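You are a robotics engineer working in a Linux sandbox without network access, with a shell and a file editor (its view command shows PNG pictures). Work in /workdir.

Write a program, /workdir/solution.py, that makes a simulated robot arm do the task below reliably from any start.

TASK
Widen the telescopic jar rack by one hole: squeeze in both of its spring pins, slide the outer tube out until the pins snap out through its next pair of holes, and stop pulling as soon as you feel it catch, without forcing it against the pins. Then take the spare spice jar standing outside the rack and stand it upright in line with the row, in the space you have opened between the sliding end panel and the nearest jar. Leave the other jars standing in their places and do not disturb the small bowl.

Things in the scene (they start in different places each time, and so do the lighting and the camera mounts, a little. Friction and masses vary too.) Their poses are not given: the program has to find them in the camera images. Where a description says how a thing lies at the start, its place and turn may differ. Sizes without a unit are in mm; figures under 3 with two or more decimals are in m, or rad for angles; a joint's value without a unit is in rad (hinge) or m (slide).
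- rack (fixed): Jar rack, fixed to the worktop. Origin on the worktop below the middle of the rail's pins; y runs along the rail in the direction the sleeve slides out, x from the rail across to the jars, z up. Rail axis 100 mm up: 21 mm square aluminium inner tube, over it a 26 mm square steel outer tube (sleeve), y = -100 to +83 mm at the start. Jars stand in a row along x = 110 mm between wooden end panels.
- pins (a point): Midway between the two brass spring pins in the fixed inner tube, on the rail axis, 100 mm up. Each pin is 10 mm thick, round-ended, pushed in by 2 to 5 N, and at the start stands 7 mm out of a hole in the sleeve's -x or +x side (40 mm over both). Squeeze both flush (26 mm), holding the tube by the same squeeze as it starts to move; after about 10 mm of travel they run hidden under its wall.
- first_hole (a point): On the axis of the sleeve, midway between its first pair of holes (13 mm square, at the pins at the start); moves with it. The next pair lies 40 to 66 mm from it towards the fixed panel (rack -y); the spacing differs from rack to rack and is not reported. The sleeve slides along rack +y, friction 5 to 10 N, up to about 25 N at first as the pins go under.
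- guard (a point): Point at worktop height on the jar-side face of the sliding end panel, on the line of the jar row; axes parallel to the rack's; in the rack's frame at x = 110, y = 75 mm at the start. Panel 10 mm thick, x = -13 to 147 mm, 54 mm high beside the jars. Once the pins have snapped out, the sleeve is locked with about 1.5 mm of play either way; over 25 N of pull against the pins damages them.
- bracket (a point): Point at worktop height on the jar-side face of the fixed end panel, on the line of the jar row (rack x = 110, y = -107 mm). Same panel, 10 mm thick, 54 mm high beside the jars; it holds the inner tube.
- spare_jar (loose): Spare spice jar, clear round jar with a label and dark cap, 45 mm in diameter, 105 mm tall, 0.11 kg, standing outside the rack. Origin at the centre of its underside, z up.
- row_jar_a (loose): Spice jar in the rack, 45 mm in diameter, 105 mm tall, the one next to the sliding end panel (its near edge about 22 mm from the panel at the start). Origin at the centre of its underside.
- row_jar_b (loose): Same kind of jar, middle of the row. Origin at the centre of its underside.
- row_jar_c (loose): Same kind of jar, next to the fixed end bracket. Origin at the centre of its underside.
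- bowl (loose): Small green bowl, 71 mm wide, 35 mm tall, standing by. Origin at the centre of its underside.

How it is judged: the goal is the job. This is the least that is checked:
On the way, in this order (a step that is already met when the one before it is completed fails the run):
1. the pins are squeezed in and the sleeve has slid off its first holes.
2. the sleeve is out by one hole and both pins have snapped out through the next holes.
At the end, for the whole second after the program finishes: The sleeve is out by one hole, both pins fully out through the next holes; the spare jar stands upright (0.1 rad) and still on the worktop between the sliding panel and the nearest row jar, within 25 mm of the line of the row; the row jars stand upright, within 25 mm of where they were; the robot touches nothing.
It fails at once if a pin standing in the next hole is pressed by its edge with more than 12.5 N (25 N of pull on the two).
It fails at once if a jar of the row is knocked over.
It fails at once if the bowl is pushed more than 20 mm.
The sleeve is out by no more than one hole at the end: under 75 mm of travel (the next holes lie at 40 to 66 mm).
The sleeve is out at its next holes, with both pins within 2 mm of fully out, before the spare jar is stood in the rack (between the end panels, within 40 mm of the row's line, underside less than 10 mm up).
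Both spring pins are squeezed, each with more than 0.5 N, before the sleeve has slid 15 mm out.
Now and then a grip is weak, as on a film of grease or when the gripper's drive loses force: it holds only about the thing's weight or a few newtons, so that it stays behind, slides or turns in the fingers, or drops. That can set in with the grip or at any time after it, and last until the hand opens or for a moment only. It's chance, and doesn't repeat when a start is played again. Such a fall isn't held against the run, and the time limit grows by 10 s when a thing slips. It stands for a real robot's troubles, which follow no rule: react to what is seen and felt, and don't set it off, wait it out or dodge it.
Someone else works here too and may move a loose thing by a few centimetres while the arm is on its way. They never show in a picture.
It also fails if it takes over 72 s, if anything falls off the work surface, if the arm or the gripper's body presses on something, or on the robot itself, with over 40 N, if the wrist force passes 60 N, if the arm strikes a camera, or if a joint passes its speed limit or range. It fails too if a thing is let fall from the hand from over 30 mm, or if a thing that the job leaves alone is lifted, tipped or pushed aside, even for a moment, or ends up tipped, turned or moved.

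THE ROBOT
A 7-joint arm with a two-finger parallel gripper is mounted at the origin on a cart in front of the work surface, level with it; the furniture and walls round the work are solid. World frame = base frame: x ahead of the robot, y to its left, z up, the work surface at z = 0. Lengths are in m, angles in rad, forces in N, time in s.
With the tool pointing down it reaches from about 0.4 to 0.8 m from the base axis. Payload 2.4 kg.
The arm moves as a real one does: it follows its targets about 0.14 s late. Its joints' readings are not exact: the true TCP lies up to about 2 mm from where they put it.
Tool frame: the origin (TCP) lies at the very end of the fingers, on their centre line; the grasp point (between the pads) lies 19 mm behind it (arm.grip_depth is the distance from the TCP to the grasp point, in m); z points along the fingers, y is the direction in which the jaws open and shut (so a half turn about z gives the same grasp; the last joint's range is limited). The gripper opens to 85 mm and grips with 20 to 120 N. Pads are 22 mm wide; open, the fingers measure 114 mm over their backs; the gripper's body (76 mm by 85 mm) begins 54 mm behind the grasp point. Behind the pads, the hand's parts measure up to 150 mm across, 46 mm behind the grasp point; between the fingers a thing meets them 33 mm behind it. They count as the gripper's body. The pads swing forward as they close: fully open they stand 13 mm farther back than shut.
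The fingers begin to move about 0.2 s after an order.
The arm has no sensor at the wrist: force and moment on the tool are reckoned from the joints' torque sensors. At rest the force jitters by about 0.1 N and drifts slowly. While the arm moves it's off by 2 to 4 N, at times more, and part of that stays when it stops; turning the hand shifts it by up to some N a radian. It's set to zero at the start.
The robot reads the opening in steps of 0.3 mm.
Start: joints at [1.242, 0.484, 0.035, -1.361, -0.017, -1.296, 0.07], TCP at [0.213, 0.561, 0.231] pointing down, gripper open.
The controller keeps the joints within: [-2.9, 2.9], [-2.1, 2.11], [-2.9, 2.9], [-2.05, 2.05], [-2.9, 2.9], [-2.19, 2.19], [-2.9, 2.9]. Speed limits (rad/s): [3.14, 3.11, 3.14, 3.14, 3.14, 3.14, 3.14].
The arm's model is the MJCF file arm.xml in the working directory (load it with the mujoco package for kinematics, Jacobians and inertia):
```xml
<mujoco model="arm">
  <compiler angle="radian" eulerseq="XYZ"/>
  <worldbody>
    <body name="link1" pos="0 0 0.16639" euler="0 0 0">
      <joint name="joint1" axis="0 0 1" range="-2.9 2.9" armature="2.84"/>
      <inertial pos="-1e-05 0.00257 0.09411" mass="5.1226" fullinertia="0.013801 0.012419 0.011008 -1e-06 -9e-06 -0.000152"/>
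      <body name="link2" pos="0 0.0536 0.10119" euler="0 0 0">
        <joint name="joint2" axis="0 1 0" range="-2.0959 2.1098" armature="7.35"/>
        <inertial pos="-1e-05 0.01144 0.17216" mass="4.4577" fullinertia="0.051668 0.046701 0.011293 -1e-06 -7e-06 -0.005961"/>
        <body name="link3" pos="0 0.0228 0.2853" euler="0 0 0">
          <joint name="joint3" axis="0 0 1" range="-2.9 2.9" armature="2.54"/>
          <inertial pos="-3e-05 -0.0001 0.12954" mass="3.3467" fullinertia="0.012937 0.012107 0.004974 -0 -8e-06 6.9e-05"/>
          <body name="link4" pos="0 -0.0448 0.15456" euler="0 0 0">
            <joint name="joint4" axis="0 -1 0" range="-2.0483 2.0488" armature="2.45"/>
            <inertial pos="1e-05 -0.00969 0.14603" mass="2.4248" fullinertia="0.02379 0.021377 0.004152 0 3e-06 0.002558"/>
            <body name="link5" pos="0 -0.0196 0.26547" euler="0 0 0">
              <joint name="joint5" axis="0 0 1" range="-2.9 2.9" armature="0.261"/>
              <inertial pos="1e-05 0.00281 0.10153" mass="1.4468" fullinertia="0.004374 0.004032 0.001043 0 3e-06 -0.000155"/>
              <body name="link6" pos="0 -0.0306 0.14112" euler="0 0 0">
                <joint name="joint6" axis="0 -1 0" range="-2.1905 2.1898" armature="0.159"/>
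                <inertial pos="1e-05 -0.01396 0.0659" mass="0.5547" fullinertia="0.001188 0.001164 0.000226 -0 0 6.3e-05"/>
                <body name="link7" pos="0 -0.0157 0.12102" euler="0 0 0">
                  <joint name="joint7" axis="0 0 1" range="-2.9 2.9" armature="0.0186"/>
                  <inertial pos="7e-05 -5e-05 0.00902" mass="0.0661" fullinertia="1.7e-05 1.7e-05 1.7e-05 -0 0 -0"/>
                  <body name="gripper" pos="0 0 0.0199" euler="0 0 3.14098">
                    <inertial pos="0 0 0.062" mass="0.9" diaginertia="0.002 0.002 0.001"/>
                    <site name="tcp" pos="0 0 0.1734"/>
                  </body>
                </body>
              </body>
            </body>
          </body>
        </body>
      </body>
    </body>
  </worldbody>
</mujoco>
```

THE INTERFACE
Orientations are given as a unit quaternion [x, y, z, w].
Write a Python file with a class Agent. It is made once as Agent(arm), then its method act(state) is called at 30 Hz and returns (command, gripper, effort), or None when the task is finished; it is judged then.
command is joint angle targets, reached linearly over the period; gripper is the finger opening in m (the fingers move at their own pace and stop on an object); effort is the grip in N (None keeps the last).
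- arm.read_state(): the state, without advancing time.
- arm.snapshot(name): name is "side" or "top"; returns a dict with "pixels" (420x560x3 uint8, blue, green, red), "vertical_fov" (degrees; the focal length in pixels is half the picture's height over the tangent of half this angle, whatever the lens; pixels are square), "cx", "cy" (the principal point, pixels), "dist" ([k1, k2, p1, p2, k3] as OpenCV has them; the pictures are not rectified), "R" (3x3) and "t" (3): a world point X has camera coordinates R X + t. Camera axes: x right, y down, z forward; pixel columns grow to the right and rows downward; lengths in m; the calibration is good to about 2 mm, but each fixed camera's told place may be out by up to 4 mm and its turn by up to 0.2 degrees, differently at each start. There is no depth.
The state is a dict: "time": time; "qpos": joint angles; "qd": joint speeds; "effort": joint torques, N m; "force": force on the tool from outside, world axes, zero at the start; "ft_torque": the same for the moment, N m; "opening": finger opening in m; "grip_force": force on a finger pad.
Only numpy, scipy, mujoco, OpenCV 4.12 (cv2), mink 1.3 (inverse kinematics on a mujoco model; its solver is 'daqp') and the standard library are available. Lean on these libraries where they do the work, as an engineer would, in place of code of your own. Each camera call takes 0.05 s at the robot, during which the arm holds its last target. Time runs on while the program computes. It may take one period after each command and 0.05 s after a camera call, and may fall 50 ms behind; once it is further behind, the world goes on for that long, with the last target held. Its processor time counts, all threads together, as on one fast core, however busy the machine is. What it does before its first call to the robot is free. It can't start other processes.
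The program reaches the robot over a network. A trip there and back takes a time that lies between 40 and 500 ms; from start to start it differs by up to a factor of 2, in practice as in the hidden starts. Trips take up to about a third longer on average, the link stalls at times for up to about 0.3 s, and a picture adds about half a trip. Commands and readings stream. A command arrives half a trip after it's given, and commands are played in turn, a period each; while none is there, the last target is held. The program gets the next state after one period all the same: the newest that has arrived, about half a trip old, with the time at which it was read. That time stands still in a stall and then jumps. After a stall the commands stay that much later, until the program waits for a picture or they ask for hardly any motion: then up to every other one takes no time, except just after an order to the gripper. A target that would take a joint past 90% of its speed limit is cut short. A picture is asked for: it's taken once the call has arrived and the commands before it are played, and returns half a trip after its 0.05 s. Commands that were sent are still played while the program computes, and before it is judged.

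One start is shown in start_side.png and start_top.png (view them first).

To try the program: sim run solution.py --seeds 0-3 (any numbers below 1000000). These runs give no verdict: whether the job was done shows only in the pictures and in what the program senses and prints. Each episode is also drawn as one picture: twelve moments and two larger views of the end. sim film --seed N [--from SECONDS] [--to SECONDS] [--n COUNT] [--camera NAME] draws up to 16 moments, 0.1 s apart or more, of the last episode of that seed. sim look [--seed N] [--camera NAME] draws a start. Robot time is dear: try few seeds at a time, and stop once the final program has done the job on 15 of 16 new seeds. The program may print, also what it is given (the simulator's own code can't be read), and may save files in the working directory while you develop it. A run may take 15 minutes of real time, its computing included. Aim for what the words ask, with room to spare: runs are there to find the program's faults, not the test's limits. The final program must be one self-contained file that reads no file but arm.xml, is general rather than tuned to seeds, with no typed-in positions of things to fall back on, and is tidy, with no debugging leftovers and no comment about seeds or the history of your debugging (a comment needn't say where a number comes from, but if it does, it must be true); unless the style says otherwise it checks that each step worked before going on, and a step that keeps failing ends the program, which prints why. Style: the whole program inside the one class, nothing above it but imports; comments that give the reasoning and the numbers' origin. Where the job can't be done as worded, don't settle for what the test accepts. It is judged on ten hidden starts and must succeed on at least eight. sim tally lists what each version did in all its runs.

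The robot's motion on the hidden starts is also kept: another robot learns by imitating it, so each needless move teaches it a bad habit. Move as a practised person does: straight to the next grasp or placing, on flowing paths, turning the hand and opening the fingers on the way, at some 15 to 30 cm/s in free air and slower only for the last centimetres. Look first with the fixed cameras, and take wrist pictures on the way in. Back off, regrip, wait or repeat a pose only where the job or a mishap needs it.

View /workdir/start_side.png

View /workdir/start_top.png

```bash
cd /workdir; ls -la; cat arm.xml | head -5; sim --help; sim run --help; sim look --help; nproc; python -V
```

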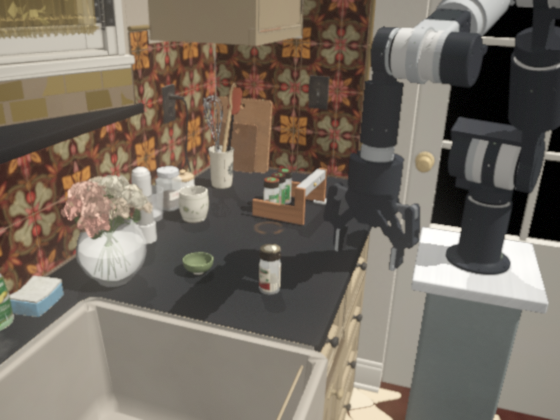

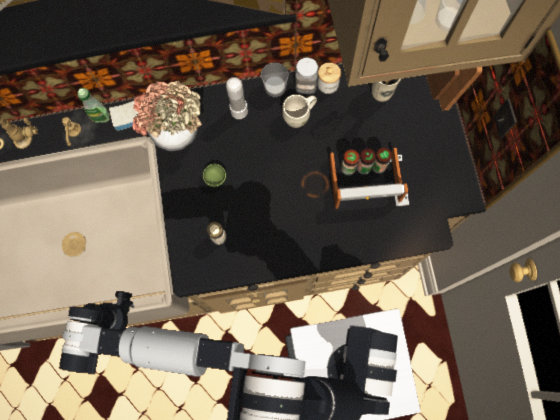

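```text
total 700
drwxr-xr-x  3 agent agent   4096 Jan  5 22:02 .
drwxr-xr-x 23 root  root    4096 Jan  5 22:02 ..
-rw-r--r--  1 agent agent   2407 Jan  1  1970 arm.xml
drwxr-xr-x  2 agent agent   4096 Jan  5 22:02 pics
-rw-r--r--  1 agent agent 297252 Jan  1  1970 start_side.png
-rw-r--r--  1 agent agent 399644 Jan  1  1970 start_top.png
<mujoco model="arm">
  <compiler angle="radian" eulerseq="XYZ"/>
  <worldbody>
    <body name="link1" pos="0 0 0.16639" euler="0 0 0">
      <joint name="joint1" axis="0 0 1" range="-2.9 2.9" armature="2.84"/>
usage: sim [-h] {run,look,film,tally} ...

positional arguments:
  {run,look,film,tally}

options:
  -h, --help            show this help message and exit
usage: sim run [-h] [--seeds SEEDS] [--film] program

positional arguments:
  program

options:
  -h, --help     show this help message and exit
  --seeds SEEDS
  --film
usage: sim look [-h] [--seed SEED] [--camera CAMERA]

options:
  -h, --help       show this help message and exit
  --seed SEED
  --camera CAMERA
4
Python 3.13.15
```

```bash
cd /workdir; mkdir -p data; cat > probe.py <<'E'
import numpy as np, pickle, time, os
class Agent:
    def __init__(s, arm):
        s.arm=arm
    def act(s, st):
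        a=s.arm
        d={n:a.snapshot(n) for n in ('top','side')}
        d['top2']=a.snapshot('top'); d['side2']=a.snapshot('side')
        d['st']=st
        k=len(os.listdir('data'))
        pickle.dump(d,open('data/p_%d.pkl'%time.time_ns(),'wb'))
        print(st, a.grip_depth,[x for x in dir(a) if x[0]!='_'])
        for n in ('top','side'):
            c=d[n]; print({k:v for k,v in c.items() if k!='pixels'}, -np.array(c['R']).T@c['t'])
        return None
E
time sim run probe.py --seeds 0-1; ls data pics; sim look --seed 2; sim film --help
```

```text
seed 0: ran (2.1 s)
  peaks (forces smoothed over 0.04 s; joint_speed as a share of its limit): {'wrist_N': 0.02, 'joint_speed': 0.0}
  printed:
    {'time': 0.0, 'qpos': array([ 1.24169238,  0.48551984,  0.03538252, -1.36185828, -0.0170097 ,
           -1.2965174 ,  0.07011385]), 'qd': array([-8.17951962e-04, -3.28224283e-04, -5.73627365e-04, -1.50672870e-04,
            4.02115174e-04,  1.72148230e-03,  2.79542120e-05]), 'effort': array([-8.07072909e-03, -3.51306282e+01, -1.53566108e+00,  1.42336724e+01,
           -6.24432042e-01, -1.27692048e-04,  8.08804512e-03]), 'force': array([0., 0., 0.]), 'ft_torque': array([-0.00199069, -0.00128765, -0.00299431]), 'grip_force': 0.0, 'opening': 0.08534599999999999} 0.0187 ['MotionError', 'grip_depth', 'read_state', 'snapshot']
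    {'vertical_fov': 40.216091582675176, 'cx': 285.3278348103807, 'cy': 204.05244133953522, 'dist': array([-0.15823223,  0.        ,  0.        ,  0.        ,  0.        ]), 'R': array([[-0.17918772, -0.9838135 ,  0.00166096],
           [-0.94716587,  0.17205587, -0.27069094],
           [ 0.26602363, -0.05007769, -0.96266487]]), 't': array([0.20257871, 0.49360068, 1.56290051])} [0.08805287 0.19263923 1.63782618]
    {'vertical_fov': 44.43952781294828, 'cx': 276.5353539936616, 'cy': 210.7545102554517, 'dist': array([-0.0546961,  0.       ,  0.       ,  0.       ,  0.       ]), 'R': array([[-0.95432337, -0.29841131, -0.01475112],
           [-0.09634323,  0.35409049, -0.9302354 ],
           [ 0.282816  , -0.88632421, -0.36666674]]), 't': array([0.5022334 , 0.09953768, 1.30002997])} [0.12121357 1.26687482 0.57667973]
seed 1: ran (2.05 s)
  peaks (forces smoothed over 0.04 s; joint_speed as a share of its limit): {'wrist_N': 0.02, 'joint_speed': 0.0}
  printed:
    {'time': 0.0, 'qpos': array([ 1.24170133,  0.48552804,  0.03537004, -1.36186719, -0.01700718,
           -1.29649373,  0.07009616]), 'qd': array([-6.92915736e-04, -1.06770387e-05,  1.05771304e-03,  5.89035309e-04,
            5.09447113e-04,  1.07244667e-03,  2.72922969e-04]), 'effort': array([-6.89703572e-03, -3.51218948e+01, -1.53146262e+00,  1.42440686e+01,
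           -6.16652446e-01,  3.22654286e-03,  7.95130366e-03]), 'force': array([0., 0., 0.]), 'ft_torque': array([ 0.00295481, -0.00676048,  0.00200016]), 'grip_force': 0.0, 'opening': 0.08534599999999999} 0.0187 ['MotionError', 'grip_depth', 'read_state', 'snapshot']
    {'vertical_fov': 40.216091582675176, 'cx': 285.3278348103807, 'cy': 204.05244133953522, 'dist': array([-0.15823223,  0.        ,  0.        ,  0.        ,  0.        ]), 'R': array([[-0.24222754, -0.97019506, -0.00688224],
           [-0.93833404,  0.23606464, -0.252592  ],
           [ 0.24668816, -0.05472689, -0.96754841]]), 't': array([0.20891898, 0.45493097, 1.56951389])} [0.09030266 0.18119367 1.63493042]
    {'vertical_fov': 44.43952781294828, 'cx': 276.5353539936616, 'cy': 210.7545102554517, 'dist': array([-0.0546961,  0.       ,  0.       ,  0.       ,  0.       ]), 'R': array([[-0.95915316, -0.2827695 , -0.00816255],
           [-0.10217916,  0.37320919, -0.92210321],
           [ 0.263789  , -0.88360416, -0.38685792]]), 't': array([0.49767141, 0.09235828, 1.3193883 ])} [0.13874008 1.27207432 0.59964194]
2 run
data:
p_1799186561023084148.pkl
p_1799186561032726995.pkl

pics:
picture: /workdir/pics/look_1.png
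usage: sim film [-h] [--seed SEED] [--from START] [--to STOP] [--n N]
                [--camera CAMERA]

options:
  -h, --help       show this help message and exit
  --seed SEED
  --from START
  --to STOP
  --n N
  --camera CAMERA

real	0m7.970s
user	0m0.033s
sys	0m0.005s
```

View /workdir/pics/look_1.png

```bash
cd /workdir; ls -la data pics; python -c "
import cv2;print(cv2.imread('pics/look_1.png').shape)"; pip list 2>/dev/null
```

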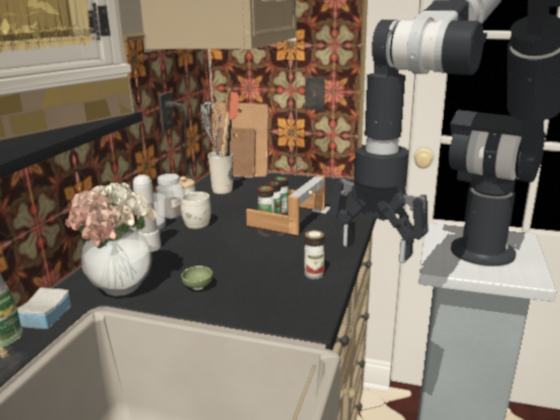

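```text
data:
total 5528
drwxr-xr-x 2 agent agent    4096 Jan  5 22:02 .
drwxr-xr-x 4 agent agent    4096 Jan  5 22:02 ..
-rw-r--r-- 1 agent agent 2824378 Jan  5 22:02 p_1799186561023084148.pkl
-rw-r--r-- 1 agent agent 2824378 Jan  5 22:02 p_1799186561032726995.pkl

pics:
total 308
drwxr-xr-x 2 agent agent   4096 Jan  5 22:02 .
drwxr-xr-x 4 agent agent   4096 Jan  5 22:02 ..
-rw-r--r-- 1 agent agent 304862 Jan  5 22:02 look_1.png
(420, 560, 3)
```

```bash
cd /workdir; i=0; for f in data/p_*; do mv $f data/s$i.pkl; i=$((i+1)); done
cat > probe.py <<'E'
import numpy as np, pickle, time, os
class Agent:
    def __init__(s, arm):
        s.arm=arm
    def act(s, st):
        a=s.arm
        d={n:a.snapshot(n) for n in ('top','side')}
        pickle.dump(d,open('data/new.pkl','wb'))
        return None
E
for s in $(seq 2 19); do sim run probe.py --seeds $s | head -1; mv data/new.pkl data/s$s.pkl; done
cat > util.py <<'E'
import numpy as np, cv2, pickle
def load(s): return pickle.load(open(f'/workdir/data/s{s}.pkl','rb'))
def proj(c,X):
    X=np.asarray(X,float); P=X@np.array(c['R']).T+c['t']; x=P[...,:2]/P[...,2:]
    r2=(x**2).sum(-1,keepdims=True); x=x*(1+c['dist'][0]*r2)
    f=210/np.tan(np.radians(c['vertical_fov'])/2)
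    return x*f+[c['cx'],c['cy']]
def tile(ims,n):
    while len(ims)%n: ims.append(np.zeros_like(ims[0]))
    return np.vstack([np.hstack(ims[i:i+n]) for i in range(0,len(ims),n)])
E
python -c "
from util import *
cv2.imwrite('pics/a.png',tile([load(s)['top']['pixels'][50:320,120:500] for s in range(20)],4))
cv2.imwrite('pics/b.png',tile([load(s)['side']['pixels'][110:350,50:430] for s in range(20)],4))
"
```

View /workdir/pics/a.png

View /workdir/pics/b.png

```text
seed 2: ran (1.66 s)
seed 3: ran (1.63 s)
seed 4: ran (1.67 s)
seed 5: ran (1.67 s)
seed 6: ran (1.73 s)
seed 7: ran (1.69 s)
seed 8: ran (1.81 s)
seed 9: ran (1.77 s)
seed 10: ran (1.63 s)
seed 11: ran (1.64 s)
seed 12: ran (1.78 s)
seed 13: ran (1.79 s)
seed 14: ran (1.75 s)
seed 15: ran (1.62 s)
seed 16: ran (1.65 s)
seed 17: ran (1.77 s)
seed 18: ran (1.67 s)
seed 19: ran (1.67 s)
```

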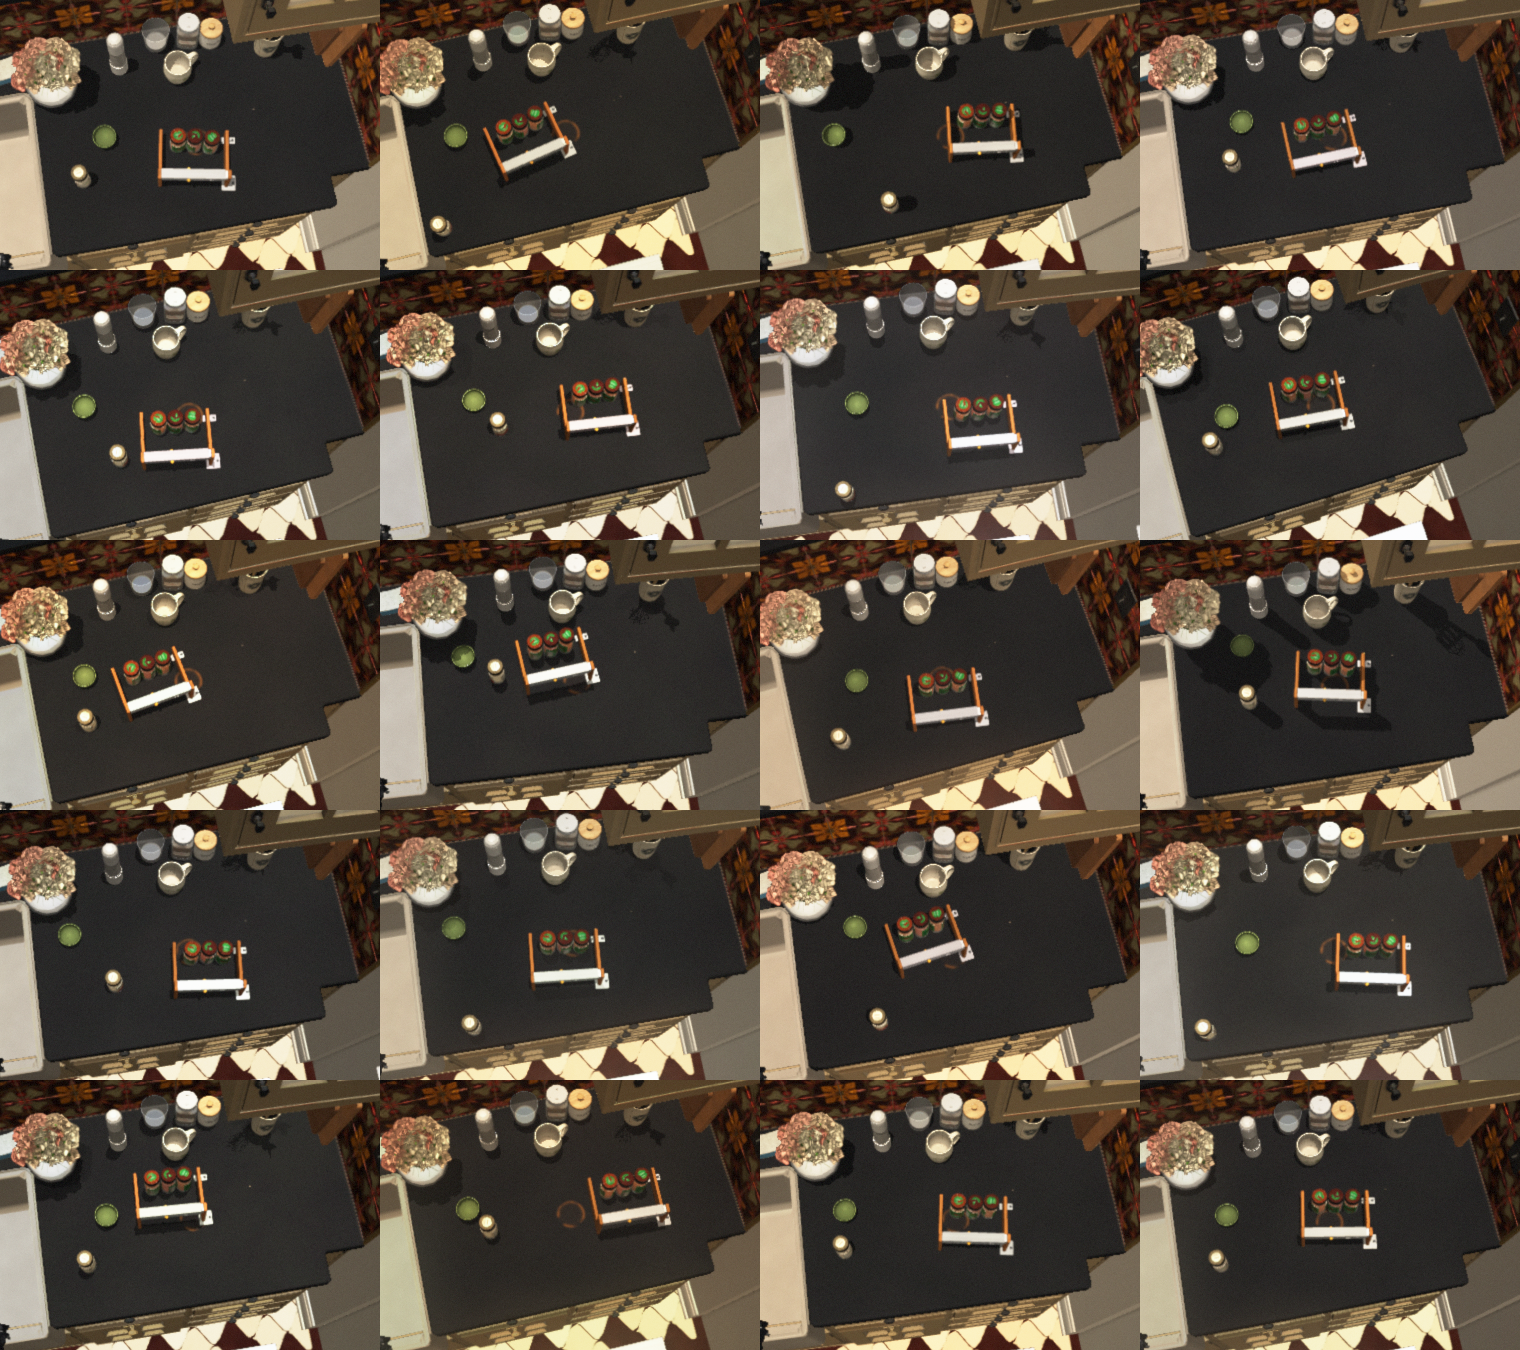

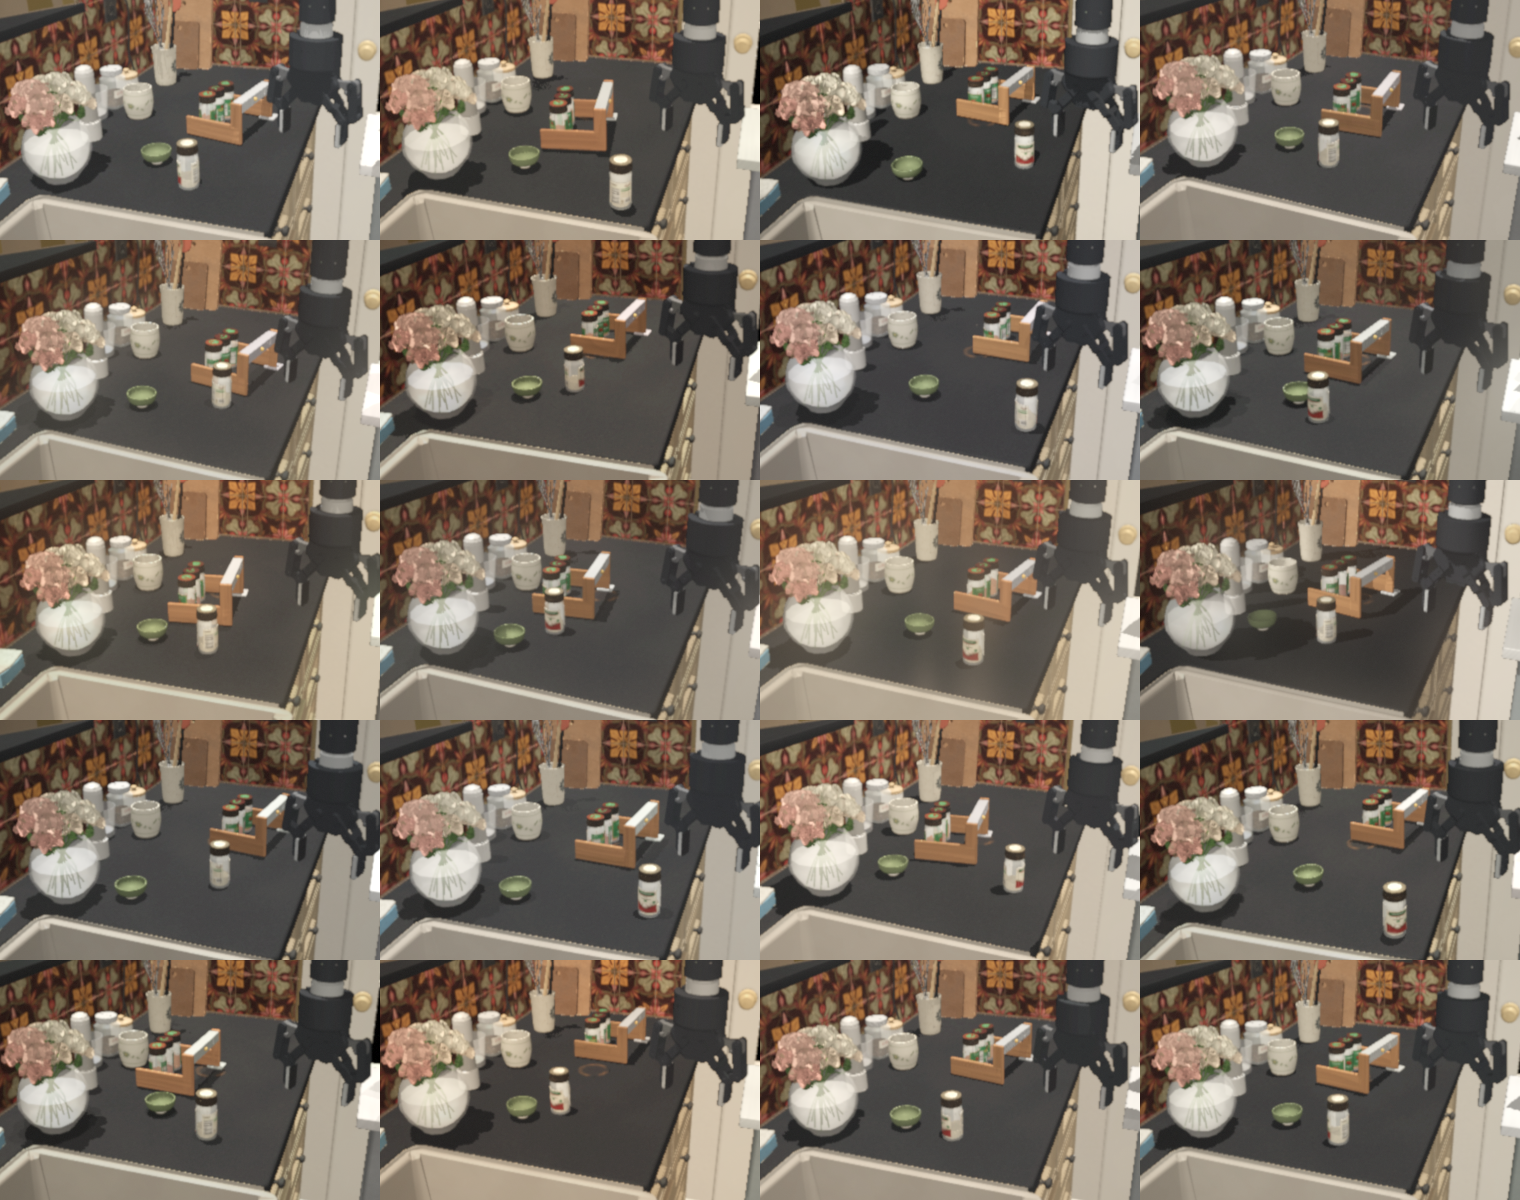

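```bash
cd /workdir; python -c "
from util import *
def z(im,x,y,w,h,k=7): return cv2.resize(im[y:y+h,x:x+w],None,fx=k,fy=k,interpolation=cv2.INTER_CUBIC)
cv2.imwrite('pics/a.png',tile([z(load(4)['top']['pixels'],225,170,125,90),z(load(11)['top']['pixels'],215+25,145,125,90),z(load(1)['side']['pixels'],190,180,125,90),z(load(4)['side']['pixels'],225,190,125,90)],2))
"
```

View /workdir/pics/a.png

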